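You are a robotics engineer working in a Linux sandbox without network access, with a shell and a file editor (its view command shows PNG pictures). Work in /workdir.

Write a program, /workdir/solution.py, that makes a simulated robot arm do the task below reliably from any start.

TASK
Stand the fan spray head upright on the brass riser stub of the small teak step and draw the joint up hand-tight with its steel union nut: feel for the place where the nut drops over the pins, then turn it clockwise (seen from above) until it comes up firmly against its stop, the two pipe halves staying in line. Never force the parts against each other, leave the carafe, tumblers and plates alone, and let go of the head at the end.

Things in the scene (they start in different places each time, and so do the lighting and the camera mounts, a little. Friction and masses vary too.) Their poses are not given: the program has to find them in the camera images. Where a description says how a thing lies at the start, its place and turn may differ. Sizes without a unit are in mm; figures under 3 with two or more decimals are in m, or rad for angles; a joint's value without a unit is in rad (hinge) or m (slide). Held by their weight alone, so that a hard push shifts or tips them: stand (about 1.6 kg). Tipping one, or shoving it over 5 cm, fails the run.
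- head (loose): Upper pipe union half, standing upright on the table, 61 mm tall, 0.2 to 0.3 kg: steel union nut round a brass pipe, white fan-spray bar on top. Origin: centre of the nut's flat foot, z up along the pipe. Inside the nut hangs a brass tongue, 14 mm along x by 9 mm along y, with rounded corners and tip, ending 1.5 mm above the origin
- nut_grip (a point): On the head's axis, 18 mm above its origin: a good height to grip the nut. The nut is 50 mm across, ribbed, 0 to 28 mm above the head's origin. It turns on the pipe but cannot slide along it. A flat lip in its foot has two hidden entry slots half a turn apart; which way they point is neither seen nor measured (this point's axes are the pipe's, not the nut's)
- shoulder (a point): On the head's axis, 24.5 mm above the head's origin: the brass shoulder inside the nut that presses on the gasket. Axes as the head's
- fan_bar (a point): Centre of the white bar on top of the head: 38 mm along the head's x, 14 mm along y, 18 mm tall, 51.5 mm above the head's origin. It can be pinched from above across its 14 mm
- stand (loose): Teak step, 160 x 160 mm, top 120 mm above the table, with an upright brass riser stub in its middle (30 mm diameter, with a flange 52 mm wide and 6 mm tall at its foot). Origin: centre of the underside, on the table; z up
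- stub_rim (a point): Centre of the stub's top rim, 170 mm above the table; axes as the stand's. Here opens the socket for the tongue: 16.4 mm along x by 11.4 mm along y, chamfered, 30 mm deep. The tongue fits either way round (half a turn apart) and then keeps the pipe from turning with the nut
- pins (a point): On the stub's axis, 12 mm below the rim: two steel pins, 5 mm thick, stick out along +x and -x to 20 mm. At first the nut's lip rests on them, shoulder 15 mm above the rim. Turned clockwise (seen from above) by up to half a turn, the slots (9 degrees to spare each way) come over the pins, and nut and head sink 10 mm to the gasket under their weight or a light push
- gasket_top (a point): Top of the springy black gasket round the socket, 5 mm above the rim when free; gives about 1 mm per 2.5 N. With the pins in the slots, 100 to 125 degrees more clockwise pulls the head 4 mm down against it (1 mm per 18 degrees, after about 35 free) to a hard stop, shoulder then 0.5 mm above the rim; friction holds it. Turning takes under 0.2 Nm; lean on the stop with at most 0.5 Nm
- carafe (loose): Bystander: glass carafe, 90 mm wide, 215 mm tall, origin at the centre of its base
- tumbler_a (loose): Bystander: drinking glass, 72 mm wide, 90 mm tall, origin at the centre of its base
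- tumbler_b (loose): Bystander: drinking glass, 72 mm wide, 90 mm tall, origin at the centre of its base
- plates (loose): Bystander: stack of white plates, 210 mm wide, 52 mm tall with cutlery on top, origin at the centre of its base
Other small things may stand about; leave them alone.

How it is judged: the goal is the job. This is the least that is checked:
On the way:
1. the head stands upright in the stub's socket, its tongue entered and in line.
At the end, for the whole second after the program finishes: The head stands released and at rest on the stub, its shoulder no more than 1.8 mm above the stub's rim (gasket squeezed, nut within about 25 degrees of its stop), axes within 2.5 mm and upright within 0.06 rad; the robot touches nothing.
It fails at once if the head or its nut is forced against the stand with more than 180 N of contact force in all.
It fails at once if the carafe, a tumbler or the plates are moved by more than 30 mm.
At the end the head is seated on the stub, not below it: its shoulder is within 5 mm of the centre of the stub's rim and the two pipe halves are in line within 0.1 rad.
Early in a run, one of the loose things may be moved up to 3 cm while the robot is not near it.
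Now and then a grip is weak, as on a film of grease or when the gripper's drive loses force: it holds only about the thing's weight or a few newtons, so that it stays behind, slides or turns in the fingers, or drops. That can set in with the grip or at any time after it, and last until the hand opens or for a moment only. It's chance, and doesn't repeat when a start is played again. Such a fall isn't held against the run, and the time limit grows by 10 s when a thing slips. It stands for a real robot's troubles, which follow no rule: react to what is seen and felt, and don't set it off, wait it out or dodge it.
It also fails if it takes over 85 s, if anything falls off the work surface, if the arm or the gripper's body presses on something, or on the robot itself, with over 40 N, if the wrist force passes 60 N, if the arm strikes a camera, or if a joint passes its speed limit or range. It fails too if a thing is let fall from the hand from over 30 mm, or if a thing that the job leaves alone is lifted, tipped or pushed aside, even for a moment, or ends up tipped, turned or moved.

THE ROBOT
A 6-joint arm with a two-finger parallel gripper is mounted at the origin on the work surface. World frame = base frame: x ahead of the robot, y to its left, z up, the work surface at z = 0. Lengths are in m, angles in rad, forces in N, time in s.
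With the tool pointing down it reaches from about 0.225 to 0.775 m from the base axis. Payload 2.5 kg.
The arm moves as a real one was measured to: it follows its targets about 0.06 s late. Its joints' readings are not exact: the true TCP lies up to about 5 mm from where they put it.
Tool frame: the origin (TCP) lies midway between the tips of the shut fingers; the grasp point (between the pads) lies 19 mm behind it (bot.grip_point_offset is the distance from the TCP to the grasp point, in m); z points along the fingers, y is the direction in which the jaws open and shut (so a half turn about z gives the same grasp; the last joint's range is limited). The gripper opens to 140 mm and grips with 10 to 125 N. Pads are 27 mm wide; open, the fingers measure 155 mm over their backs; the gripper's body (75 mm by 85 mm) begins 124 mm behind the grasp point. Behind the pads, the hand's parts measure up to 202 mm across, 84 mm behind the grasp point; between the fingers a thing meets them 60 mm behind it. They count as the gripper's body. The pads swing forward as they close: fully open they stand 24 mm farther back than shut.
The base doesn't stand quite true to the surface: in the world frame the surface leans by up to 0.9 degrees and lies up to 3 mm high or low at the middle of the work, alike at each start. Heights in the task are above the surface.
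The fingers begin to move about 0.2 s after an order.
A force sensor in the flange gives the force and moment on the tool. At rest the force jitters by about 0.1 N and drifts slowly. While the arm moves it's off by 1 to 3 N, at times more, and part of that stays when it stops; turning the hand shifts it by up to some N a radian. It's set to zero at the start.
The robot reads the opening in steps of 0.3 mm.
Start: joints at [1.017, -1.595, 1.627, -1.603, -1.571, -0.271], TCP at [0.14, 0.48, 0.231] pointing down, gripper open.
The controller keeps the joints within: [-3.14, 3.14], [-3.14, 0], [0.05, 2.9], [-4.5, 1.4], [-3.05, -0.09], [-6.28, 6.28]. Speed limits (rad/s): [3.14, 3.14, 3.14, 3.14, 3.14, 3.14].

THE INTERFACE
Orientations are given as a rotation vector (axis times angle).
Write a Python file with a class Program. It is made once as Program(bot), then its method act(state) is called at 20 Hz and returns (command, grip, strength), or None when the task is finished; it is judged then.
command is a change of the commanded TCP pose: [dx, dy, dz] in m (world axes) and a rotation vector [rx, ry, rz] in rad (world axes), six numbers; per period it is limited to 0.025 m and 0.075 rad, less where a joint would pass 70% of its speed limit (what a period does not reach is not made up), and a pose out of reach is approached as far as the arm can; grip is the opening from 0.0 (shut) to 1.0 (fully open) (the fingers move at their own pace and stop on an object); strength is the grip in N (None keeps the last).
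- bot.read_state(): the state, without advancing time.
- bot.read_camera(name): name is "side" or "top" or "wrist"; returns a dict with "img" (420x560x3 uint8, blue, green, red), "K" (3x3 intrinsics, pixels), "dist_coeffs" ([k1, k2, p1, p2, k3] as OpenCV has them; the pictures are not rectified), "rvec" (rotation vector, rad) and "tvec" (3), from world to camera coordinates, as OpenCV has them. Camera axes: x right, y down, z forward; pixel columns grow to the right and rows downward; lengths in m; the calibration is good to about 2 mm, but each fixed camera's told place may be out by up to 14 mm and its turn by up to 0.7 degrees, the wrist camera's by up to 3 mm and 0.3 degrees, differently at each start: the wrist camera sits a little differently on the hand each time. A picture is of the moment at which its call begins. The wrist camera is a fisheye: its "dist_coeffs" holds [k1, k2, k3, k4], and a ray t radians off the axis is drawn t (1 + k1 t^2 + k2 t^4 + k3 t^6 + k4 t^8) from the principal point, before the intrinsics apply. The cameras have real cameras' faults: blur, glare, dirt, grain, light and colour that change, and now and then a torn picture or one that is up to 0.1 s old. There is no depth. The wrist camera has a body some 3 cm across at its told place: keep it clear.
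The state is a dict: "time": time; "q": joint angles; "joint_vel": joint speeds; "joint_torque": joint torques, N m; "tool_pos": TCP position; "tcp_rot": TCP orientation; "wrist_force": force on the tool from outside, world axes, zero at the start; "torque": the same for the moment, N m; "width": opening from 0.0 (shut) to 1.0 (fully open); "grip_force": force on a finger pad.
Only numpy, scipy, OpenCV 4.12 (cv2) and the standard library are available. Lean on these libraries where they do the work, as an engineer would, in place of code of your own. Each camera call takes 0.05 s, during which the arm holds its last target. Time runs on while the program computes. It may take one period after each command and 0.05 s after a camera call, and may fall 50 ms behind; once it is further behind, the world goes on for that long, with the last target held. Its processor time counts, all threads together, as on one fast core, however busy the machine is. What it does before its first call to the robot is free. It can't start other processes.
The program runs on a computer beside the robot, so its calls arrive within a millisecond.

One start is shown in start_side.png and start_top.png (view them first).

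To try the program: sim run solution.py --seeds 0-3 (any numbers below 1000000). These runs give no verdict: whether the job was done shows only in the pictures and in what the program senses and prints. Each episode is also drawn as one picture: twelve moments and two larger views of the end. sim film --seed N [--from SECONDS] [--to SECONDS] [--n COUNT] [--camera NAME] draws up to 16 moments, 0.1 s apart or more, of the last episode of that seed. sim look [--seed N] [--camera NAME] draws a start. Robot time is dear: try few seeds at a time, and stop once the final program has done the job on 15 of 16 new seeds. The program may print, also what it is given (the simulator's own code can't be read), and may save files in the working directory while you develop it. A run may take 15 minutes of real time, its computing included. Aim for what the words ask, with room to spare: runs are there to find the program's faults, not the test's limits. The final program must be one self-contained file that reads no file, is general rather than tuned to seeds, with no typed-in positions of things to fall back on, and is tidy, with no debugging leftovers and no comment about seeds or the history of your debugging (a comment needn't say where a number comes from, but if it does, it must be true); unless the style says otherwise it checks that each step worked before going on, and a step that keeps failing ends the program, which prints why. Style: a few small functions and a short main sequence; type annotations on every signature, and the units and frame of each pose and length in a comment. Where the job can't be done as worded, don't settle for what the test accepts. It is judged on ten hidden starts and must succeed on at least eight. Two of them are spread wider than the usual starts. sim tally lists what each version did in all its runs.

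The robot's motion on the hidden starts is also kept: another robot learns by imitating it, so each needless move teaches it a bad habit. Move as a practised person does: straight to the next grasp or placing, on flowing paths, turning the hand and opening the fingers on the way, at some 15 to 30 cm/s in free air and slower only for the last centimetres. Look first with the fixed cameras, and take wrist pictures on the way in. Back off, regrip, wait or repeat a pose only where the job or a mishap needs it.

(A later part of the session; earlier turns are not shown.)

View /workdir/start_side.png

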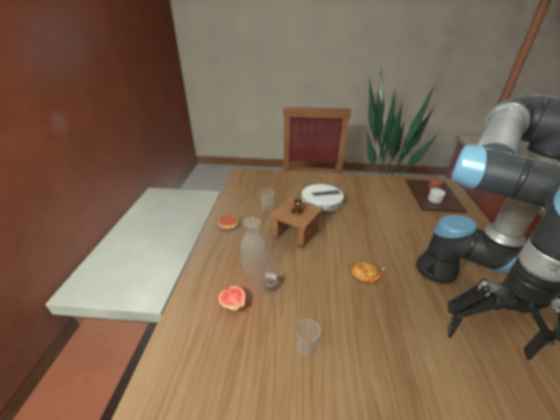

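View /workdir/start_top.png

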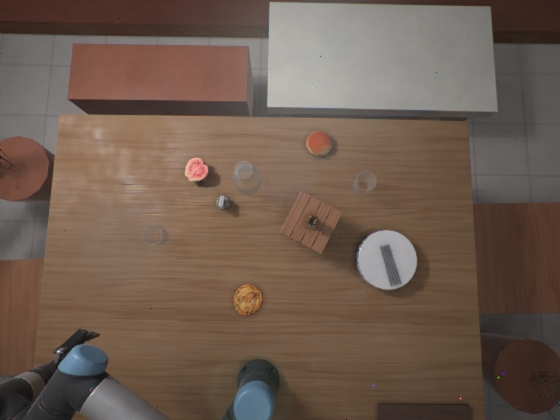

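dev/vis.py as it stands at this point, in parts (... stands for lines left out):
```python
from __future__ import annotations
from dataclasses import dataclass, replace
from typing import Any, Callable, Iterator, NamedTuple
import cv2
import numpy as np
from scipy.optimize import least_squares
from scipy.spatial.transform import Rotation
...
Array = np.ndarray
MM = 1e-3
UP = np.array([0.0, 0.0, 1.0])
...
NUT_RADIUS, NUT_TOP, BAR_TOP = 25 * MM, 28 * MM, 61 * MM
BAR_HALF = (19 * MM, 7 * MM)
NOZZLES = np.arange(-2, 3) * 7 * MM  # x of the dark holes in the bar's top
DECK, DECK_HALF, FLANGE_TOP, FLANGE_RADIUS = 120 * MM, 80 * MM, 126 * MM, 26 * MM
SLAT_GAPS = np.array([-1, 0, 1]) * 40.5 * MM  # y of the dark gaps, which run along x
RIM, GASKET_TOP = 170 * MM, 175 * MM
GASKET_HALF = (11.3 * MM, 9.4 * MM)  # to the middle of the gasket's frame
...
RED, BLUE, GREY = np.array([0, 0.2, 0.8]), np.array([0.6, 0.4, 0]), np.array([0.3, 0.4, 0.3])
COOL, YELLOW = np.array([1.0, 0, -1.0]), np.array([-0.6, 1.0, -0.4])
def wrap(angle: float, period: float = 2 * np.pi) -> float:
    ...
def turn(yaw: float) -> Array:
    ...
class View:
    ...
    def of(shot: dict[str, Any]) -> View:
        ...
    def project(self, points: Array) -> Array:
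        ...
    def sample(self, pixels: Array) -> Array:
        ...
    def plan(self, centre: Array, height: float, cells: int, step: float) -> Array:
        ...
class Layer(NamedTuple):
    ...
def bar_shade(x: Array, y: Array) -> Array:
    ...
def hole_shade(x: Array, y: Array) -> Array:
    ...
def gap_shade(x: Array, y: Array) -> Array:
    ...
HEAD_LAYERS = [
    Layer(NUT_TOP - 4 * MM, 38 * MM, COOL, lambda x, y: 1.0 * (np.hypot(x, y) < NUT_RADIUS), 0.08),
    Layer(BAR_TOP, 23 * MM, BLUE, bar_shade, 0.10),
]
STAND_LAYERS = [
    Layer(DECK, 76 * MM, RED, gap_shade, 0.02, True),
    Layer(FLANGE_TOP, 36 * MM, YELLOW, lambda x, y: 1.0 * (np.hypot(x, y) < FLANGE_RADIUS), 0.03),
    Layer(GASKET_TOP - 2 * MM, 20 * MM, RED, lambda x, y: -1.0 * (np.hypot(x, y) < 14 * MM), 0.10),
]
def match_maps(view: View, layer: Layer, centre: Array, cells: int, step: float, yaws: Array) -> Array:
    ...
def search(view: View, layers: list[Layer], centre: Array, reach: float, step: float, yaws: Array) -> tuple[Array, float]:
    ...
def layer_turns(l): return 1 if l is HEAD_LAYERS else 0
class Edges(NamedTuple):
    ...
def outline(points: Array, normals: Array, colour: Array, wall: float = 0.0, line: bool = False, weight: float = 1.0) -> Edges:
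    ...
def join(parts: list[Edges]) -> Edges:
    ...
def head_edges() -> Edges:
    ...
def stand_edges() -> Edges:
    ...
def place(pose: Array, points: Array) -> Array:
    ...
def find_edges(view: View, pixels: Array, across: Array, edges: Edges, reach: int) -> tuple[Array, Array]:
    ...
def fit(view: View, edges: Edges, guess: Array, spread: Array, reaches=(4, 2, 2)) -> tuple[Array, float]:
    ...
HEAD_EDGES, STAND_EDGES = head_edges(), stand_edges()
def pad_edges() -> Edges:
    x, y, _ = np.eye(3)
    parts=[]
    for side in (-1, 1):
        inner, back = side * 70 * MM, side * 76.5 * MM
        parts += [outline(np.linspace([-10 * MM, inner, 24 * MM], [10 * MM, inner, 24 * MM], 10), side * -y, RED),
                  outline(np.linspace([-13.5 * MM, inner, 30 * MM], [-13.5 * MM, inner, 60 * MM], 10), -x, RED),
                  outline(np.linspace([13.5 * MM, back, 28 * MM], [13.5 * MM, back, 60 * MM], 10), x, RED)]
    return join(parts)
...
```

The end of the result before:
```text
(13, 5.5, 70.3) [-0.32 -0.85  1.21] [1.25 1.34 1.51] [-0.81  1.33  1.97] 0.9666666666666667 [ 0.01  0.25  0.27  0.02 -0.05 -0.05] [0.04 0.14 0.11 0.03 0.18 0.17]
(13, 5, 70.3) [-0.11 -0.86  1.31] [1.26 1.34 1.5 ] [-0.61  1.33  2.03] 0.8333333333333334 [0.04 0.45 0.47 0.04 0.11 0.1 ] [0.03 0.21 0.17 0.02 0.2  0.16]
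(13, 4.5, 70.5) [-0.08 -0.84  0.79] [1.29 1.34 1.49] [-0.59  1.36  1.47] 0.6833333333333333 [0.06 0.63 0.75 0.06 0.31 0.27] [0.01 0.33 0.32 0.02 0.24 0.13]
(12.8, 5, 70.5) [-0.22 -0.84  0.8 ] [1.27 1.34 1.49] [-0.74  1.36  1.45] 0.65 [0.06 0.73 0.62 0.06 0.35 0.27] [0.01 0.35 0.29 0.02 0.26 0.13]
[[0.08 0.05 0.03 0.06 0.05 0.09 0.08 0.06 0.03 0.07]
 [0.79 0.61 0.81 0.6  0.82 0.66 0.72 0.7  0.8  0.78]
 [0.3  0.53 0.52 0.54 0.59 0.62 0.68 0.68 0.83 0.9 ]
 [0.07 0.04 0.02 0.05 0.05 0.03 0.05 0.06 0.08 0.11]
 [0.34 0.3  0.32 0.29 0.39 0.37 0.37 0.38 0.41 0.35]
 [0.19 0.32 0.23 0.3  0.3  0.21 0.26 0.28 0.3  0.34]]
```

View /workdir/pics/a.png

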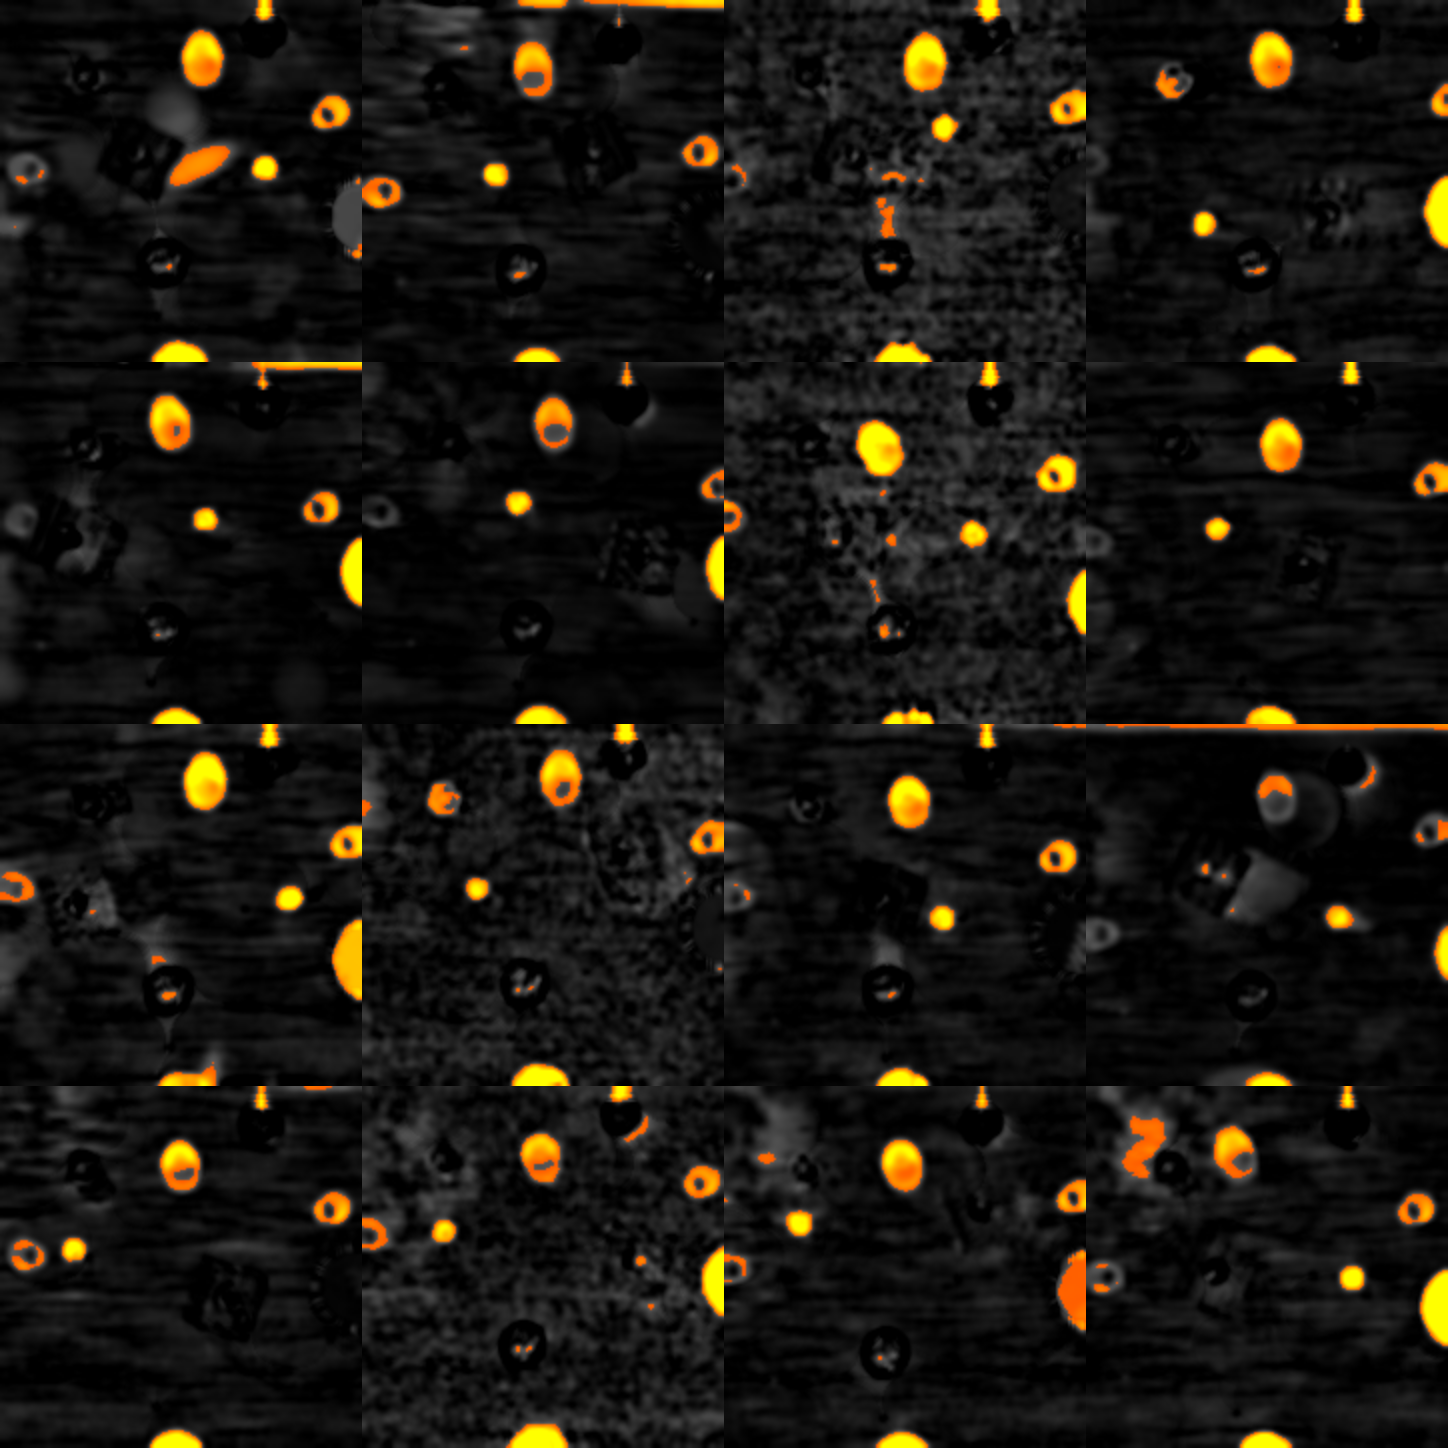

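```bash
cd /workdir; python3 - <<'E'
s=open('dev/vis.py').read()
s=s.replace('side * 70 * MM, side * 76.5','side * 70.5 * MM, side * 76.3').replace('13.5 * MM','13 * MM')
open('dev/vis.py','w').write(s)
E
cat dev/vis.py dev/base.py > dev/p2.py; cat >> dev/p2.py <<'E'
    def view(s,tag):
        s.snap(tag); c=s.pics[-1]; v=View.of(c); r=R.from_rotvec(c['state']['tcp_rot']).as_matrix()
        v.eye=v.eye-turn(np.arctan2(r[1,0],r[0,0]))@s.cam; return v
    def main(s):
        np.set_printoptions(precision=4,suppress=True)
        s.cam=np.zeros(3); g=np.r_[s.p,s.yaw]
        p,q=fit(s.view('pads'),PAD_EDGES,g,np.array([.003,.003,.003,.005]),(6,3,2)); s.cam=turn(s.yaw).T@(p-g)[:3]; print(s.cam,q)
        v=View.of(s.bot.read_camera('top')); ys=lambda n:np.arange(n)*np.pi/n-np.pi/2
        h,_=search(v,HEAD_LAYERS,np.array([.5,0,0]),.45,.003,ys(12)); t,_=search(v,STAND_LAYERS,np.array([.5,0,0]),.45,.003,ys(36))
        s.grip=.55; sp=np.array([.005,.005,.005,.1])
        yield from s.move([*h[:2],.22],np.pi/2); yield from s.wait(.2)
        v=s.view('head'); h,_=search(v,HEAD_LAYERS,h[:3],.06,.0015,ys(18)); h,q=fit(v,HEAD_EDGES,h,sp); print(h,q)
        yield from s.move([*h[:2],.08]); yield from s.wait(.2)
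        v=s.view('head'); h,q=fit(v,HEAD_EDGES,h,sp); print(h,q)
        yield from s.move([*h[:2],h[2]+.007],v=.1); s.grip=.25; s.f=20; s.tag='close'; yield from s.wait(1.2)
        v=s.view('head'); h,q=fit(v,HEAD_EDGES,h,sp); print(h,q,s.p)
        s.tag='lift'
        yield from s.move([*h[:2],.21]); 
        loc=lambda h:np.r_[turn(s.yaw).T@(h[:3]-s.p),h[3]-s.yaw]
        held=np.r_[turn(s.yaw).T@(h[:3]-[*s.p[:2],h[2]+.007]),h[3]-s.yaw]
        yaw=s.yaw+wrap(t[3]-h[3],np.pi); s.tag='carry'
        yield from s.move(np.r_[t[:2],.21]-turn(yaw)@[.07,0,0],yaw); yield from s.wait(.2)
        v=s.view('stand'); t,_=search(v,STAND_LAYERS,t[:3],.06,.002,t[3]+np.radians(np.arange(-9,10,3))); t,q=fit(v,STAND_EDGES,t,sp); print('stand',t,q)
        h,q=fit(v,HEAD_EDGES,np.r_[s.p+turn(s.yaw)@held[:3],held[3]+s.yaw],sp); print(held); held=loc(h); print(held,q)
        yaw=s.yaw+wrap(t[3]-h[3],np.pi)
        yield from s.move(t[:3]+[0,0,.185]-turn(yaw)@held[:3],yaw); yield from s.wait(.3)
        v=s.view('stand'); t2,q=fit(v,STAND_EDGES,t,sp); print('stand',t2,q)
        s.tag='down'; f0=s.st['wrist_force'][2]
        while s.st['wrist_force'][2]-f0<5 and s.p[2]>.14: yield from s.step(np.array([0,0,-.0003]))
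        print('contact',s.p[2]+held[2]-t[2]); s.tag='rest'
        yield from s.wait(.5); s.snap('in'); s.tag='turn'; n=0; tz=s.st['torque'][2]
        while n<400 and s.st['torque'][2]-tz<.3 and s.st['q'][5]<6.1:
            n+=1; f=s.st['wrist_force'][2]-f0; dy=-.02 if f>2.5 else -.005
            d=(turn(s.yaw)-turn(s.yaw+dy))@held[:3]; d[2]=np.clip((f-6)*.00003,-.0005,.0005)
            yield from s.step(d,dy)
            if n%40==0: s.snap('turn')
        s.tag='stop'; yield from s.wait(.5); s.snap('end'); s.grip=.55; yield from s.wait(.8); s.snap('end')
        yield from s.move(s.p+[0,0,.08]); s.snap('end')
E
cat > dev/lg.py <<'E'
import pickle,sys,numpy as np
log,pics=pickle.load(open(sys.argv[1],'rb'))[:2]
np.set_printoptions(precision=2,suppress=True,linewidth=200,floatmode='fixed',sign=' ')
t0,t1,k=float(sys.argv[2]),float(sys.argv[3]),int(sys.argv[4])
for l in [l for l in log if t0<=l['time']<=t1][::k]: print('%.2f %-6s'%(l['time'],l['tag'][:6]),l['tool_pos']*1000,'%.2f %.1f'%(l['cmd'][2]*1000,np.degrees(l['yaw'])),l['wrist_force'],l['torque'],'%.1f %.1f'%(l['width']*140,l['grip_force']))
E
sim run dev/p2.py --seeds 1; cp data/probe.pkl data/p2.pkl; python3 dev/lg.py data/p2.pkl 5.5 60 3
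```

```text
seed 1: ran (39.13 s, 0.08 s of it while the program computed)
  peaks (forces smoothed over 0.04 s; joint_speed as a share of its limit): {'wrist_N': 21.2, 'joint_speed': 0.33}
  printed:
    [-0.0011  0.0014  0.0014] 1.0
    [ 0.5318  0.0952 -0.0009 -0.2018] 0.9210526315789473
    [ 0.5312  0.095  -0.0047 -0.2516] 0.3157894736842105
    [ 0.5314  0.0907 -0.015  -0.3297] 0.2894736842105263 [0.5312 0.095  0.0023]
    stand [ 0.5744 -0.1462 -0.0023  0.4463] 0.8359375
    [ 0.      0.     -0.007  -1.9005]
    [-0.0022  0.0003 -0.0137 -1.9596] 0.42105263157894735
    stand [ 0.5751 -0.1468 -0.0065  0.4495] 0.6171875
    contact 0.16190000000000038
seed 1 drawn, picture: /workdir/pics/film_19_1.png
1 run
5.53        [ 531.38   95.06   27.49] 22.47 90.0 [ 2.14  1.79  0.58] [ 0.00 -0.00 -0.01] 77.0 0.0
5.68        [ 531.24   95.04   14.95] 11.04 90.0 [ 1.19  1.87 -0.35] [ 0.00  0.00 -0.01] 77.0 0.0
5.83        [ 531.16   95.02    6.01] 3.86 90.0 [ 1.37  1.39 -0.16] [-0.01  0.01 -0.02] 77.0 0.0
5.98 close  [ 531.07   95.01    2.33] 2.34 90.0 [-0.36  1.39 -0.05] [-0.01  0.01  0.01] 77.0 0.0
6.13 close  [ 531.18   95.01    2.31] 2.34 90.0 [ 0.58  1.84  0.30] [ 0.00 -0.00  0.00] 77.0 0.0
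6.28 close  [ 532.48   94.94    3.67] 2.34 90.0 [  0.74   2.01  15.69] [ 0.07  0.68 -0.00] 49.0 25.1
6.43 close  [ 532.46   94.94    3.66] 2.34 90.0 [  0.60   2.24  16.82] [ 0.10  0.35 -0.01] 49.0 25.7
6.58 close  [ 532.47   94.94    3.67] 2.34 90.0 [  0.28   1.70  16.63] [ 0.10  0.34  0.01] 49.0 25.7
6.73 close  [ 532.45   94.94    3.66] 2.34 90.0 [  0.10   1.82  16.67] [ 0.11  0.33  0.00] 49.0 25.7
6.88 close  [ 532.46   94.94    3.67] 2.34 90.0 [  0.31   2.15  16.62] [ 0.11  0.33 -0.00] 49.0 25.7
7.03 close  [ 532.45   94.93    3.65] 2.34 90.0 [  0.60   1.89  16.49] [ 0.09  0.33  0.00] 49.0 25.7
7.23 lift   [ 531.77   94.95    4.10] 6.11 90.0 [ 0.59  1.07 -4.35] [ 0.02  0.06 -0.00] 48.8 19.7
7.38 lift   [ 530.73   94.77   15.57] 23.93 90.0 [ 0.15  0.59 -3.63] [ 0.03  0.01 -0.02] 48.8 19.7
7.53 lift   [ 530.89   94.23   40.58] 52.52 90.0 [ 0.86  1.10 -4.26] [ 0.03  0.02 -0.02] 48.8 19.7
7.68 lift   [ 531.05   93.54   73.71] 87.57 90.0 [ 1.15 -0.77 -2.06] [ 0.04  0.01 -0.02] 48.8 19.7
7.83 lift   [ 531.20   92.77  110.61] 124.77 90.0 [-0.45  2.63 -1.35] [ 0.03  0.02 -0.01] 48.8 19.7
7.98 lift   [ 531.31   91.99  146.97] 159.82 90.0 [ 0.78  1.42 -0.50] [ 0.03 -0.00 -0.02] 48.8 19.7
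8.13 lift   [ 531.39   91.34  178.46] 188.40 90.0 [ 2.11  2.04 -1.74] [ 0.04 -0.01 -0.01] 48.8 19.7
8.28 lift   [ 531.44   90.86  200.79] 206.23 90.0 [ 0.18  1.46 -0.65] [ 0.03 -0.00 -0.02] 48.8 19.7
8.43 carry  [ 531.49   90.58  209.78] 210.00 90.1 [ 0.94  2.40 -2.52] [ 0.08  0.03 -0.01] 48.8 19.7
8.58 carry  [ 532.93   85.21  209.85] 210.00 91.7 [ 0.88  3.17 -3.12] [ 0.16  0.05 -0.01] 48.8 19.7
8.73 carry  [ 537.65   69.70  209.82] 210.00 94.8 [ 2.26  2.13 -3.26] [ 0.14  0.04 -0.03] 48.8 19.7
8.88 carry  [ 544.83   46.08  209.74] 210.00 99.2 [ 1.08  1.36 -2.99] [ 0.10  0.03 -0.02] 48.8 19.7
9.03 carry  [ 553.82   16.55  209.81] 210.00 104.3 [ 1.55  2.62 -3.23] [ 0.09  0.03 -0.01] 48.8 19.7
9.18 carry  [563.90 -16.69 209.79] 210.00 110.0 [ 2.25  3.84 -1.94] [ 0.05  0.02 -0.05] 48.8 19.7
9.33 carry  [574.46 -51.49 209.78] 210.00 115.8 [ 1.71  2.57 -2.09] [ 0.03  0.01 -0.03] 48.8 19.7
9.48 carry  [584.82 -85.67 209.76] 210.00 121.3 [ 1.90  3.83 -3.18] [-0.02  0.01 -0.05] 48.8 19.7
9.63 carry  [ 594.31 -117.02  209.72] 210.00 126.3 [ 0.47  3.11 -2.48] [-0.03  0.01 -0.04] 48.8 19.7
9.78 carry  [ 602.29 -143.39  209.68] 210.00 130.3 [ 1.99  2.60 -1.23] [-0.07  0.00 -0.05] 48.8 19.7
9.93 carry  [ 608.09 -162.60  209.64] 210.00 132.9 [ 2.63  4.03 -2.93] [-0.10 -0.00 -0.06] 48.8 19.7
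10.08 carry  [ 611.04 -172.46  209.61] 210.00 133.9 [ 3.63  3.68 -2.13] [-0.13 -0.02 -0.06] 48.8 19.7
10.23 carry  [ 611.40 -173.46  209.65] 210.00 133.9 [ 2.46  4.49 -1.91] [ 0.04  0.02 -0.08] 48.8 19.7
10.43 carry  [ 609.13 -171.74  208.80] 207.30 134.7 [ 4.37  3.29 -0.41] [-0.26 -0.31 -0.08] 48.8 19.7
10.58 carry  [ 589.23 -156.74  201.70] 199.06 137.1 [ 2.58  6.10 -3.06] [ 0.06  0.07 -0.09] 48.8 19.7
10.73 carry  [ 573.30 -144.50  196.43] 196.36 137.9 [ 0.87  5.79 -2.93] [ 0.25  0.30 -0.07] 48.8 19.7
10.88 carry  [ 572.82 -144.27  196.22] 196.36 137.9 [ 3.19  4.50 -2.04] [ 0.04  0.03 -0.08] 48.8 19.7
11.08 down   [ 572.87 -144.34  195.86] 195.76 137.9 [ 2.29  5.05 -1.61] [ 0.03  0.03 -0.08] 48.8 19.7
11.23 down   [ 572.85 -144.32  194.94] 194.86 137.9 [ 2.17  4.30 -2.24] [ 0.03  0.04 -0.08] 48.8 19.7
11.38 down   [ 572.85 -144.33  194.03] 193.96 137.9 [ 2.90  4.68 -2.12] [ 0.03  0.03 -0.08] 48.8 19.7
11.53 down   [ 572.85 -144.33  193.14] 193.06 137.9 [ 2.81  4.00 -2.16] [ 0.03  0.03 -0.08] 48.8 19.7
11.68 down   [ 572.85 -144.33  192.23] 192.16 137.9 [ 2.20  3.99 -2.79] [ 0.02  0.02 -0.08] 48.8 19.7
11.83 down   [ 572.85 -144.33  191.34] 191.26 137.9 [ 1.95  4.23 -2.30] [ 0.03  0.03 -0.06] 48.8 19.7
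11.98 down   [ 572.85 -144.33  190.43] 190.36 137.9 [ 2.49  3.90 -2.64] [ 0.03  0.04 -0.07] 48.8 19.7
12.13 down   [ 572.84 -144.32  189.52] 189.46 137.9 [ 2.09  4.24 -2.37] [ 0.03  0.04 -0.07] 48.8 19.7
12.28 down   [ 572.85 -144.33  188.63] 188.56 137.9 [ 2.08  4.70 -2.04] [ 0.03  0.03 -0.07] 48.8 19.7
12.43 down   [ 572.85 -144.33  187.73] 187.66 137.9 [ 1.69  4.07 -1.43] [ 0.05  0.04 -0.06] 48.8 19.7
12.58 down   [ 572.85 -144.32  186.83] 186.76 137.9 [ 1.96  5.44 -1.56] [ 0.05  0.04 -0.07] 48.8 19.7
12.73 down   [ 572.85 -144.33  185.94] 185.86 137.9 [ 1.42  5.13 -0.83] [ 0.06  0.03 -0.07] 48.8 19.7
12.88 down   [ 572.84 -144.32  185.03] 184.96 137.9 [ 1.96  5.19 -1.70] [ 0.04  0.04 -0.07] 48.8 19.7
13.03 down   [ 572.84 -144.32  184.12] 184.06 137.9 [ 2.01  4.80 -1.41] [ 0.04  0.04 -0.07] 48.8 19.7
13.18 down   [ 572.85 -144.32  183.24] 183.16 137.9 [ 1.76  4.93 -1.84] [ 0.05  0.04 -0.06] 48.8 19.7
13.33 down   [ 572.84 -144.33  182.33] 182.26 137.9 [ 2.27  5.30 -1.78] [ 0.04  0.03 -0.08] 48.8 19.7
13.48 down   [ 572.84 -144.32  181.43] 181.36 137.9 [ 2.17  5.03 -1.50] [ 0.05  0.04 -0.08] 48.8 19.7
13.63 down   [ 572.84 -144.32  180.53] 180.46 137.9 [ 2.15  4.71 -2.22] [ 0.04  0.03 -0.07] 48.8 19.7
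13.78 down   [ 572.84 -144.31  179.64] 179.56 137.9 [ 2.26  5.32 -2.62] [ 0.03  0.02 -0.08] 48.8 19.7
13.93 down   [ 572.84 -144.32  178.73] 178.66 137.9 [ 1.94  5.72 -2.94] [ 0.03  0.03 -0.07] 48.8 19.7
14.08 down   [ 572.85 -144.33  177.84] 177.76 137.9 [ 2.27  5.58 -2.13] [ 0.04  0.03 -0.08] 48.8 19.7
14.23 down   [ 572.84 -144.32  176.94] 176.86 137.9 [ 2.40  5.52 -1.96] [ 0.03  0.03 -0.07] 48.8 19.7
14.38 down   [ 572.84 -144.32  176.04] 175.96 137.9 [ 1.32  5.02 -2.24] [ 0.03  0.02 -0.07] 48.8 19.7
14.53 down   [ 572.88 -144.34  175.24] 175.06 137.9 [ 1.16  5.45 -0.91] [ 0.08  0.15 -0.08] 48.8 19.8
14.68 down   [ 572.92 -144.37  174.48] 174.16 137.9 [ 1.19  5.77  1.01] [ 0.12  0.28 -0.08] 48.8 19.9
14.83 down   [ 572.96 -144.39  173.73] 173.26 137.9 [ 1.05  5.86  2.82] [ 0.16  0.40 -0.07] 48.8 20.1
14.98 rest   [ 572.98 -144.41  173.46] 173.26 137.9 [ 0.63  6.28  3.32] [ 0.20  0.46 -0.06] 48.8 20.1
15.13 rest   [ 572.99 -144.40  173.49] 173.26 137.9 [ 0.58  5.99  3.33] [ 0.19  0.45 -0.08] 48.8 20.1
15.28 rest   [ 572.98 -144.41  173.49] 173.26 137.9 [ 0.40  5.62  2.95] [ 0.19  0.46 -0.08] 48.8 20.1
15.48 turn   [ 573.03 -144.40  173.49] 173.25 135.6 [ 0.87  4.42  3.68] [ 0.10  0.38 -0.03] 48.8 20.1
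15.63 turn   [ 573.19 -144.39  173.49] 173.18 132.1 [ 0.67  3.69  2.58] [-0.03  0.26 -0.03] 48.8 20.1
15.78 turn   [ 573.31 -144.34  173.41] 173.08 128.7 [ 1.04  4.26  2.08] [-0.08  0.25 -0.02] 48.8 20.1
15.93 turn   [ 573.44 -144.30  173.34] 173.01 125.2 [ 0.95  3.94  4.21] [-0.09  0.26 -0.00] 48.8 20.1
16.08 turn   [ 573.56 -144.24  173.34] 173.03 121.8 [ 1.16  2.09  3.37] [-0.09  0.25 -0.02] 48.8 20.1
16.23 turn   [ 573.69 -144.19  173.32] 173.00 118.4 [ 0.98  3.47  3.73] [-0.10  0.26 -0.02] 48.8 20.1
16.38 turn   [ 573.81 -144.15  173.30] 172.99 114.9 [ 1.38  2.17  3.60] [-0.10  0.27 -0.01] 48.8 20.1
16.53 turn   [ 573.94 -144.11  173.31] 172.97 111.5 [ 0.64  3.29  3.39] [-0.11  0.26  0.01] 48.8 20.1
16.68 turn   [ 574.08 -144.09  173.29] 172.96 108.1 [ 0.86  1.90  4.59] [-0.11  0.27  0.01] 48.8 20.1
16.83 turn   [ 574.21 -144.06  173.31] 172.98 104.6 [ 0.89  2.49  2.84] [-0.10  0.27  0.02] 48.8 20.1
16.98 turn   [ 574.35 -144.05  173.28] 172.96 101.2 [-0.08  1.04  4.69] [-0.10  0.27  0.02] 48.8 20.1
17.13 turn   [ 574.48 -144.04  173.32] 172.99 97.7 [ 0.09  2.45  4.07] [-0.09  0.26  0.02] 48.8 20.0
17.28 turn   [ 574.62 -144.04  173.33] 172.98 94.3 [ 1.16  0.69  3.86] [-0.11  0.26  0.02] 48.8 20.0
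17.48 turn   [ 574.77 -144.06  173.26] 172.90 90.9 [ 0.92  1.27  3.61] [-0.09  0.27  0.02] 48.8 20.0
17.63 turn   [ 574.89 -144.08  173.24] 172.89 87.4 [-0.07  1.01  3.51] [-0.10  0.26  0.03] 48.8 20.1
17.78 turn   [ 575.04 -144.11  173.22] 172.88 84.0 [ 0.54  1.86  4.18] [-0.08  0.25  0.04] 48.8 20.1
17.93 turn   [ 575.17 -144.13  173.26] 172.94 80.6 [-0.34  1.60  3.97] [-0.07  0.25  0.05] 48.8 20.1
18.08 turn   [ 575.30 -144.16  173.28] 172.93 77.1 [ 0.08  0.42  3.55] [-0.06  0.24  0.04] 48.8 20.0
18.23 turn   [ 575.43 -144.22  173.29] 172.95 73.7 [-0.67 -0.39  4.36] [-0.06  0.22  0.03] 48.8 20.0
18.38 turn   [ 575.54 -144.27  173.32] 172.99 70.2 [-0.79  0.28  4.25] [-0.04  0.22  0.05] 48.8 20.0
18.53 turn   [ 575.67 -144.33  173.34] 173.01 66.8 [-1.23 -0.09  4.67] [-0.04  0.22  0.04] 48.8 20.0
18.68 turn   [ 575.78 -144.41  173.36] 173.01 63.4 [-0.51 -0.70  3.83] [-0.05  0.22  0.05] 48.8 20.0
18.83 turn   [ 575.88 -144.49  173.34] 173.00 59.9 [-1.69 -0.30  4.20] [-0.04  0.23  0.04] 48.8 20.0
18.98 turn   [ 575.98 -144.57  173.35] 173.05 56.5 [-1.61 -0.44  3.79] [-0.03  0.22  0.03] 48.8 20.0
19.13 turn   [ 576.08 -144.65  173.37] 173.03 53.1 [-2.19 -1.30  3.45] [-0.01  0.23  0.04] 48.8 20.0
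19.28 turn   [ 576.17 -144.72  173.33] 173.02 49.6 [-0.89 -0.48  2.66] [ 0.02  0.25  0.04] 48.8 20.0
19.43 turn   [ 576.26 -144.82  173.30] 172.97 46.2 [-2.56 -0.62  3.39] [ 0.06  0.26  0.04] 48.8 20.0
19.63 turn   [ 576.35 -144.90  173.26] 172.93 42.7 [-3.24 -0.33  3.49] [ 0.09  0.24  0.05] 48.8 20.0
19.78 turn   [ 576.43 -145.01  173.25] 172.92 39.3 [-2.56 -1.76  3.95] [ 0.12  0.23  0.04] 48.8 20.0
19.93 turn   [ 576.50 -145.13  173.24] 172.90 35.9 [-3.41 -0.56  3.54] [ 0.14  0.22  0.03] 48.8 20.0
20.08 turn   [ 576.56 -145.23  173.22] 172.89 32.4 [-4.70 -0.13  3.52] [ 0.14  0.22  0.03] 48.8 20.0
20.23 turn   [ 576.61 -145.36  173.22] 172.90 29.0 [-4.08  0.69  3.18] [ 0.15  0.24  0.04] 48.8 20.0
20.38 turn   [ 576.67 -145.47  173.20] 172.84 25.6 [-2.77  0.07  3.97] [ 0.15  0.22  0.04] 48.8 20.0
20.53 turn   [ 576.71 -145.61  173.16] 172.79 22.1 [-3.72  0.13  4.68] [ 0.17  0.22  0.04] 48.8 20.0
20.68 turn   [ 576.74 -145.74  173.17] 172.84 18.7 [-5.46 -0.79  4.79] [ 0.15  0.22  0.01] 48.8 20.0
20.83 turn   [ 576.76 -145.87  173.22] 172.90 15.2 [-5.13 -0.60  3.62] [ 0.16  0.21  0.02] 48.8 20.0
20.98 turn   [ 576.77 -146.00  173.21] 172.87 11.8 [-4.58  0.18  3.82] [ 0.17  0.21  0.03] 48.8 20.0
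21.13 turn   [ 576.78 -146.13  173.20] 172.85 8.4 [-5.65  0.62  2.97] [ 0.17  0.23  0.02] 48.8 20.0
21.28 turn   [ 576.78 -146.27  173.15] 172.79 4.9 [-5.34  1.23  3.15] [ 0.18  0.24  0.03] 48.8 20.0
21.43 turn   [ 576.77 -146.42  173.13] 172.79 1.5 [-5.77  0.58  4.21] [ 0.18  0.22  0.02] 48.8 20.0
21.63 turn   [ 576.77 -146.55  173.15] 172.80 -2.0 [-5.87  0.50  3.84] [ 0.16  0.20  0.00] 48.8 20.0
21.78 turn   [ 576.74 -146.68  173.18] 172.86 -5.4 [-5.07  1.55  3.59] [ 0.17  0.19  0.03] 48.8 20.0
21.93 turn   [ 576.71 -146.81  173.22] 172.89 -8.8 [-6.83  1.18  3.19] [ 0.16  0.19 -0.01] 48.8 20.0
22.08 turn   [ 576.67 -146.94  173.20] 172.82 -12.3 [-5.82  1.63  3.68] [ 0.17  0.16  0.01] 48.8 20.0
22.23 turn   [ 576.64 -147.07  173.17] 172.80 -15.7 [-5.56  1.55  3.94] [ 0.15  0.15  0.02] 48.8 20.0
22.38 turn   [ 576.58 -147.20  173.20] 172.86 -19.1 [-6.60  1.65  4.13] [ 0.14  0.14  0.01] 48.8 20.0
22.53 turn   [ 576.52 -147.32  173.23] 172.88 -22.6 [-7.09  2.47  3.88] [ 0.13  0.12 -0.01] 48.8 20.0
22.68 turn   [ 576.45 -147.45  173.26] 172.92 -26.0 [-6.38  2.00  4.19] [ 0.09  0.10 -0.01] 48.8 20.0
22.83 turn   [ 576.38 -147.56  173.29] 172.95 -29.5 [-6.38  2.49  3.82] [ 0.06  0.08 -0.01] 48.8 20.0
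22.98 turn   [ 576.29 -147.67  173.31] 172.98 -32.9 [-6.83  2.54  4.20] [ 0.06  0.07 -0.03] 48.8 20.1
23.13 turn   [ 576.21 -147.78  173.34] 172.98 -36.3 [-7.33  2.74  2.67] [ 0.06  0.04 -0.02] 48.8 20.1
23.28 turn   [ 576.12 -147.86  173.29] 172.93 -39.8 [-7.26  3.88  4.41] [ 0.06  0.02 -0.03] 48.8 20.1
23.43 turn   [ 576.02 -147.96  173.32] 172.96 -43.2 [-6.38  4.36  3.24] [ 0.06 -0.00 -0.02] 48.8 20.1
23.63 turn   [ 575.92 -148.05  173.31] 172.92 -46.6 [-7.22  3.76  3.21] [ 0.05 -0.03 -0.04] 48.8 20.1
23.78 turn   [ 575.82 -148.12  173.25] 172.85 -50.1 [-6.29  3.89  3.67] [ 0.04 -0.03 -0.03] 48.8 20.1
23.93 turn   [ 575.71 -148.19  173.22] 172.83 -53.5 [-6.36  4.45  3.04] [ 0.05 -0.04 -0.03] 48.8 20.1
24.08 turn   [ 575.59 -148.26  173.19] 172.80 -57.0 [-7.11  3.91  2.76] [ 0.03 -0.04 -0.06] 48.8 20.1
24.23 turn   [ 575.48 -148.32  173.17] 172.82 -60.4 [-7.03  5.21  3.92] [ 0.01 -0.06 -0.05] 48.8 20.1
24.38 turn   [ 575.35 -148.37  173.22] 172.84 -63.8 [-6.92  5.66  2.74] [ 0.03 -0.07 -0.07] 48.8 20.1
24.53 turn   [ 575.23 -148.40  173.18] 172.78 -67.3 [-6.18  5.68  3.17] [ 0.00 -0.07 -0.07] 48.8 20.1
24.68 turn   [ 575.10 -148.45  173.14] 172.72 -70.7 [-6.31  6.34  3.95] [ 0.01 -0.07 -0.07] 48.8 20.1
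24.83 turn   [ 574.97 -148.48  173.12] 172.70 -74.1 [-6.52  5.89  3.25] [ 0.01 -0.06 -0.08] 48.8 20.1
24.98 turn   [ 574.83 -148.50  173.11] 172.69 -77.6 [-5.96  5.61  3.28] [-0.01 -0.06 -0.08] 48.8 20.1
25.13 turn   [ 574.69 -148.50  173.08] 172.69 -81.0 [-5.46  7.09  4.23] [-0.02 -0.07 -0.07] 48.8 20.1
25.28 turn   [ 574.56 -148.52  173.12] 172.74 -84.5 [-5.36  6.86  4.05] [-0.03 -0.06 -0.09] 48.8 20.1
25.43 turn   [ 574.41 -148.51  173.15] 172.73 -87.9 [-5.96  6.53  4.64] [-0.04 -0.04 -0.08] 48.8 20.1
25.58 turn   [ 574.28 -148.50  173.14] 172.72 -91.3 [-5.34  7.34  3.69] [-0.03 -0.03 -0.10] 48.8 20.1
25.78 turn   [ 574.15 -148.47  173.12] 172.71 -94.8 [-5.79  7.35  3.76] [-0.04 -0.03 -0.09] 48.8 20.1
25.93 turn   [ 574.02 -148.45  173.13] 172.72 -98.2 [-4.86  7.65  4.13] [-0.06 -0.01 -0.10] 48.8 20.1
26.08 turn   [ 573.88 -148.42  173.15] 172.75 -101.6 [-4.62  6.87  3.75] [-0.08  0.00 -0.10] 48.8 20.1
26.23 turn   [ 573.74 -148.37  173.12] 172.71 -105.1 [-4.13  7.30  3.04] [-0.08  0.01 -0.11] 48.8 20.1
26.38 turn   [ 573.62 -148.33  173.10] 172.68 -108.5 [-5.28  7.60  3.64] [-0.11  0.02 -0.10] 48.8 20.1
26.53 turn   [ 573.50 -148.27  173.07] 172.65 -112.0 [-5.06  6.47  3.27] [-0.14  0.03 -0.10] 48.8 20.1
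26.68 turn   [ 573.39 -148.21  173.04] 172.64 -115.4 [-4.30  7.81  4.47] [-0.16  0.05 -0.10] 48.8 20.1
26.83 turn   [ 573.27 -148.15  173.08] 172.71 -118.8 [-4.78  8.17  4.33] [-0.17  0.07 -0.12] 48.8 20.1
26.98 turn   [ 573.16 -148.06  173.12] 172.72 -122.3 [-4.46  8.29  3.48] [-0.17  0.05 -0.12] 48.8 20.1
27.13 turn   [ 573.04 -147.96  173.12] 172.75 -125.7 [-3.41  6.82  3.59] [-0.19  0.07 -0.10] 48.8 20.1
27.28 turn   [ 572.94 -147.89  173.12] 172.74 -129.1 [-4.03  7.76  3.14] [-0.19  0.07 -0.11] 48.8 20.1
27.43 turn   [ 572.85 -147.80  173.11] 172.72 -132.6 [-3.66  8.18  3.60] [-0.22  0.10 -0.12] 48.8 20.1
27.58 turn   [ 572.76 -147.70  173.09] 172.72 -136.0 [-3.56  8.41  4.03] [-0.23  0.10 -0.13] 48.8 20.1
27.78 turn   [ 572.68 -147.59  173.10] 172.72 -139.5 [-3.19  8.16  4.26] [-0.24  0.10 -0.11] 48.8 20.1
27.93 turn   [ 572.61 -147.49  173.12] 172.73 -142.9 [-2.57  8.39  3.52] [-0.24  0.10 -0.14] 48.8 20.1
28.08 turn   [ 572.55 -147.35  173.10] 172.72 -146.3 [-1.11  7.85  3.78] [-0.24  0.09 -0.11] 48.8 20.1
28.23 turn   [ 572.49 -147.24  173.12] 172.72 -149.8 [-0.94  7.34  3.04] [-0.24  0.07 -0.10] 48.8 20.1
28.38 turn   [ 572.45 -147.11  173.09] 172.70 -153.2 [-1.27  6.14  3.81] [-0.24  0.09 -0.09] 48.8 20.1
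28.53 turn   [ 572.41 -146.97  173.09] 172.71 -156.6 [-1.36  7.65  4.01] [-0.22  0.08 -0.11] 48.8 20.1
28.68 turn   [ 572.38 -146.85  173.09] 172.70 -160.1 [-1.27  8.32  3.08] [-0.23  0.07 -0.10] 48.8 20.1
28.83 turn   [ 572.35 -146.71  173.06] 172.70 -163.5 [-0.80  8.28  3.29] [-0.22  0.07 -0.12] 48.8 20.1
28.98 turn   [ 572.33 -146.58  173.09] 172.70 -167.0 [-0.26  7.69  3.91] [-0.21  0.08 -0.11] 48.8 20.1
29.13 turn   [ 572.33 -146.44  173.10] 172.73 -170.4 [ 0.04  7.83  3.47] [-0.21  0.07 -0.12] 48.8 20.1
29.28 turn   [ 572.32 -146.30  173.10] 172.71 -173.8 [-0.61  7.43  3.82] [-0.21  0.09 -0.09] 48.8 20.1
29.43 turn   [ 572.33 -146.17  173.10] 172.72 -177.3 [ 0.30  7.33  3.53] [-0.20  0.08 -0.09] 48.8 20.1
29.58 turn   [ 572.34 -146.03  173.11] 172.74 -180.7 [ 1.31  6.38  3.28] [-0.20  0.09 -0.09] 48.8 20.1
29.78 turn   [ 572.36 -145.88  173.12] 172.71 -184.2 [-0.47  6.71  3.40] [-0.20  0.11 -0.08] 48.8 20.1
29.93 turn   [ 572.40 -145.75  173.09] 172.69 -187.6 [ 0.66  6.58  3.75] [-0.17  0.13 -0.08] 48.8 20.1
30.08 turn   [ 572.43 -145.62  173.09] 172.70 -191.0 [ 0.55  6.24  4.31] [-0.17  0.12 -0.07] 48.8 20.1
30.23 turn   [ 572.47 -145.50  173.09] 172.69 -194.5 [ 1.08  7.17  3.50] [-0.14  0.13 -0.10] 48.8 20.1
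30.38 turn   [ 572.53 -145.37  173.08] 172.70 -197.9 [ 1.47  7.10  4.43] [-0.14  0.16 -0.08] 48.8 20.1
30.53 turn   [ 572.58 -145.24  173.10] 172.73 -201.3 [ 1.18  5.91  3.65] [-0.13  0.15 -0.08] 48.8 20.1
30.68 turn   [ 572.65 -145.12  173.12] 172.75 -204.8 [ 1.44  6.48  3.94] [-0.14  0.15 -0.05] 48.8 20.1
30.83 turn   [ 572.73 -145.01  173.14] 172.78 -208.2 [ 1.71  4.65  4.36] [-0.11  0.16 -0.06] 48.8 20.1
30.98 turn   [ 572.80 -144.89  173.18] 172.80 -211.7 [ 2.10  4.19  3.77] [-0.12  0.16 -0.04] 48.8 20.1
31.13 turn   [ 572.88 -144.79  173.16] 172.76 -215.1 [ 1.34  4.99  3.45] [-0.13  0.18 -0.03] 48.8 20.1
31.28 turn   [ 572.98 -144.70  173.14] 172.78 -218.5 [ 1.58  3.91  4.30] [-0.13  0.20 -0.02] 48.8 20.1
31.43 turn   [ 573.07 -144.61  173.16] 172.81 -222.0 [ 1.22  4.19  5.26] [-0.11  0.20 -0.02] 48.8 20.1
31.58 turn   [ 573.17 -144.51  173.21] 172.84 -225.4 [ 1.07  4.11  3.64] [-0.12  0.21 -0.00] 48.8 20.1
31.73 turn   [ 573.28 -144.44  173.19] 172.80 -228.8 [ 0.49  3.41  4.40] [-0.13  0.23 -0.02] 48.8 20.1
31.93 turn   [ 573.39 -144.37  173.17] 172.82 -232.3 [ 1.57  4.27  3.46] [-0.12  0.25 -0.03] 48.8 20.1
32.08 turn   [ 573.50 -144.31  173.18] 172.82 -235.7 [ 0.90  2.96  2.45] [-0.13  0.25 -0.00] 48.8 20.1
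32.23 turn   [ 573.61 -144.25  173.12] 172.76 -239.2 [ 1.15  2.35  4.26] [-0.13  0.25 -0.01] 48.8 20.1
32.38 turn   [ 573.74 -144.20  173.14] 172.80 -242.6 [ 1.50  3.48  3.37] [-0.12  0.27 -0.00] 48.8 20.1
32.53 turn   [ 573.87 -144.15  173.15] 172.78 -246.0 [ 0.53  2.30  3.31] [-0.13  0.27  0.02] 48.8 20.1
32.68 turn   [ 574.00 -144.12  173.11] 172.76 -249.5 [ 1.00  2.08  4.52] [-0.11  0.28  0.01] 48.8 20.1
32.83 turn   [ 574.13 -144.09  173.16] 172.81 -252.9 [ 1.16  1.97  3.78] [-0.13  0.27  0.01] 48.8 20.1
32.98 turn   [ 574.26 -144.07  173.18] 172.87 -256.3 [ 0.65  1.58  4.97] [-0.11  0.26  0.01] 48.8 20.1
33.13 turn   [ 574.40 -144.06  173.24] 172.91 -259.8 [ 0.73  0.77  2.88] [-0.12  0.27  0.02] 48.8 20.1
33.28 turn   [ 574.53 -144.05  173.25] 172.94 -263.2 [ 1.65  0.72  4.28] [-0.10  0.27  0.01] 48.8 20.1
33.43 turn   [ 574.66 -144.06  173.29] 172.95 -266.7 [-0.10  1.93  3.53] [-0.11  0.26  0.02] 48.8 20.0
33.58 turn   [ 574.80 -144.06  173.27] 172.92 -270.1 [-0.74  1.28  3.76] [-0.10  0.27  0.04] 48.8 20.1
33.73 turn   [ 574.93 -144.08  173.27] 172.95 -273.5 [-0.03  0.82  3.56] [-0.10  0.25  0.03] 48.8 20.0
33.93 turn   [ 575.07 -144.10  173.27] 172.92 -277.0 [-0.31  0.07  4.25] [-0.08  0.26  0.04] 48.8 20.0
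34.08 turn   [ 575.20 -144.14  173.26] 172.90 -280.4 [-0.14  0.69  3.29] [-0.07  0.25  0.04] 48.8 20.1
34.23 turn   [ 575.33 -144.19  173.22] 172.87 -283.8 [-0.38 -0.59  4.17] [-0.06  0.24  0.03] 48.8 20.1
34.38 turn   [ 575.47 -144.23  173.24] 172.90 -287.3 [-1.46 -0.40  3.38] [-0.05  0.24  0.05] 48.8 20.1
34.53 turn   [ 575.58 -144.29  173.23] 172.89 -290.7 [-0.38  0.41  3.94] [-0.05  0.23  0.04] 48.8 20.1
34.68 turn   [ 575.71 -144.35  173.29] 172.99 -294.2 [-1.05 -0.63  3.65] [-0.06  0.21  0.06] 48.8 20.0
34.83 turn   [ 575.81 -144.43  173.31] 172.94 -297.6 [-0.82 -0.60  3.27] [-0.05  0.22  0.02] 48.8 20.0
34.98 turn   [ 575.92 -144.52  173.25] 172.92 -301.0 [-1.49 -0.97  4.47] [-0.04  0.23  0.04] 48.8 20.0
35.13 turn   [ 576.02 -144.61  173.28] 172.94 -304.5 [-1.83 -0.19  4.28] [-0.02  0.24  0.06] 48.8 20.0
35.28 turn   [ 576.12 -144.67  173.30] 172.96 -307.9 [-2.27 -0.76  3.24] [-0.01  0.25  0.04] 48.8 20.0
35.43 turn   [ 576.20 -144.76  173.27] 172.92 -311.3 [-2.32  0.02  4.49] [ 0.04  0.24  0.05] 48.8 20.0
35.58 turn   [ 576.29 -144.84  173.28] 172.96 -314.8 [-3.14 -0.89  3.35] [ 0.06  0.24  0.03] 48.8 20.0
35.73 turn   [ 576.37 -144.94  173.27] 172.96 -318.2 [-3.26 -0.62  3.72] [ 0.10  0.23  0.05] 48.8 20.0
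35.93 stop   [ 576.45 -145.04  173.30] 172.98 -320.5 [-3.06 -0.64  3.87] [ 0.13  0.23  0.05] 48.8 20.0
36.08 stop   [ 576.45 -145.04  173.30] 172.98 -320.5 [-2.94 -0.82  3.92] [ 0.11  0.21  0.03] 48.8 20.0
36.23 stop   [ 576.45 -145.05  173.30] 172.98 -320.5 [-3.03 -0.60  3.88] [ 0.11  0.21  0.04] 48.8 20.0
36.38 stop   [ 576.46 -145.05  173.30] 172.98 -320.5 [-3.34 -0.50  4.21] [ 0.12  0.20  0.03] 48.8 20.0
36.58 stop   [ 576.45 -145.04  173.29] 172.98 -320.5 [-3.02 -0.70  3.82] [ 0.12  0.21  0.05] 48.8 20.0
36.73 stop   [ 576.34 -144.99  173.03] 172.98 -320.5 [-2.64 -0.93  0.81] [-0.01  0.03  0.01] 71.2 0.0
36.88 stop   [ 576.33 -145.01  172.98] 172.98 -320.5 [-2.67 -1.10  0.67] [-0.01  0.02  0.01] 77.0 0.0
37.03 stop   [ 576.33 -145.00  172.98] 172.98 -320.5 [-2.28 -1.08  0.64] [-0.01  0.01  0.01] 77.0 0.0
37.18 stop   [ 576.34 -145.00  172.99] 172.98 -320.5 [-2.59 -0.73  0.81] [-0.01  0.01 -0.01] 77.0 0.0
37.38 stop   [ 576.07 -144.86  175.25] 181.30 -320.5 [-1.73  1.23 -2.42] [-0.01  0.05  0.01] 77.0 0.0
37.53 stop   [ 576.15 -144.90  199.53] 212.98 -320.5 [-1.71 -0.31 -0.77] [-0.01  0.02  0.01] 77.0 0.0
37.68 stop   [ 576.50 -145.06  234.19] 244.66 -320.5 [-2.03  0.58  1.31] [-0.01  0.03  0.01] 77.0 0.0
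```

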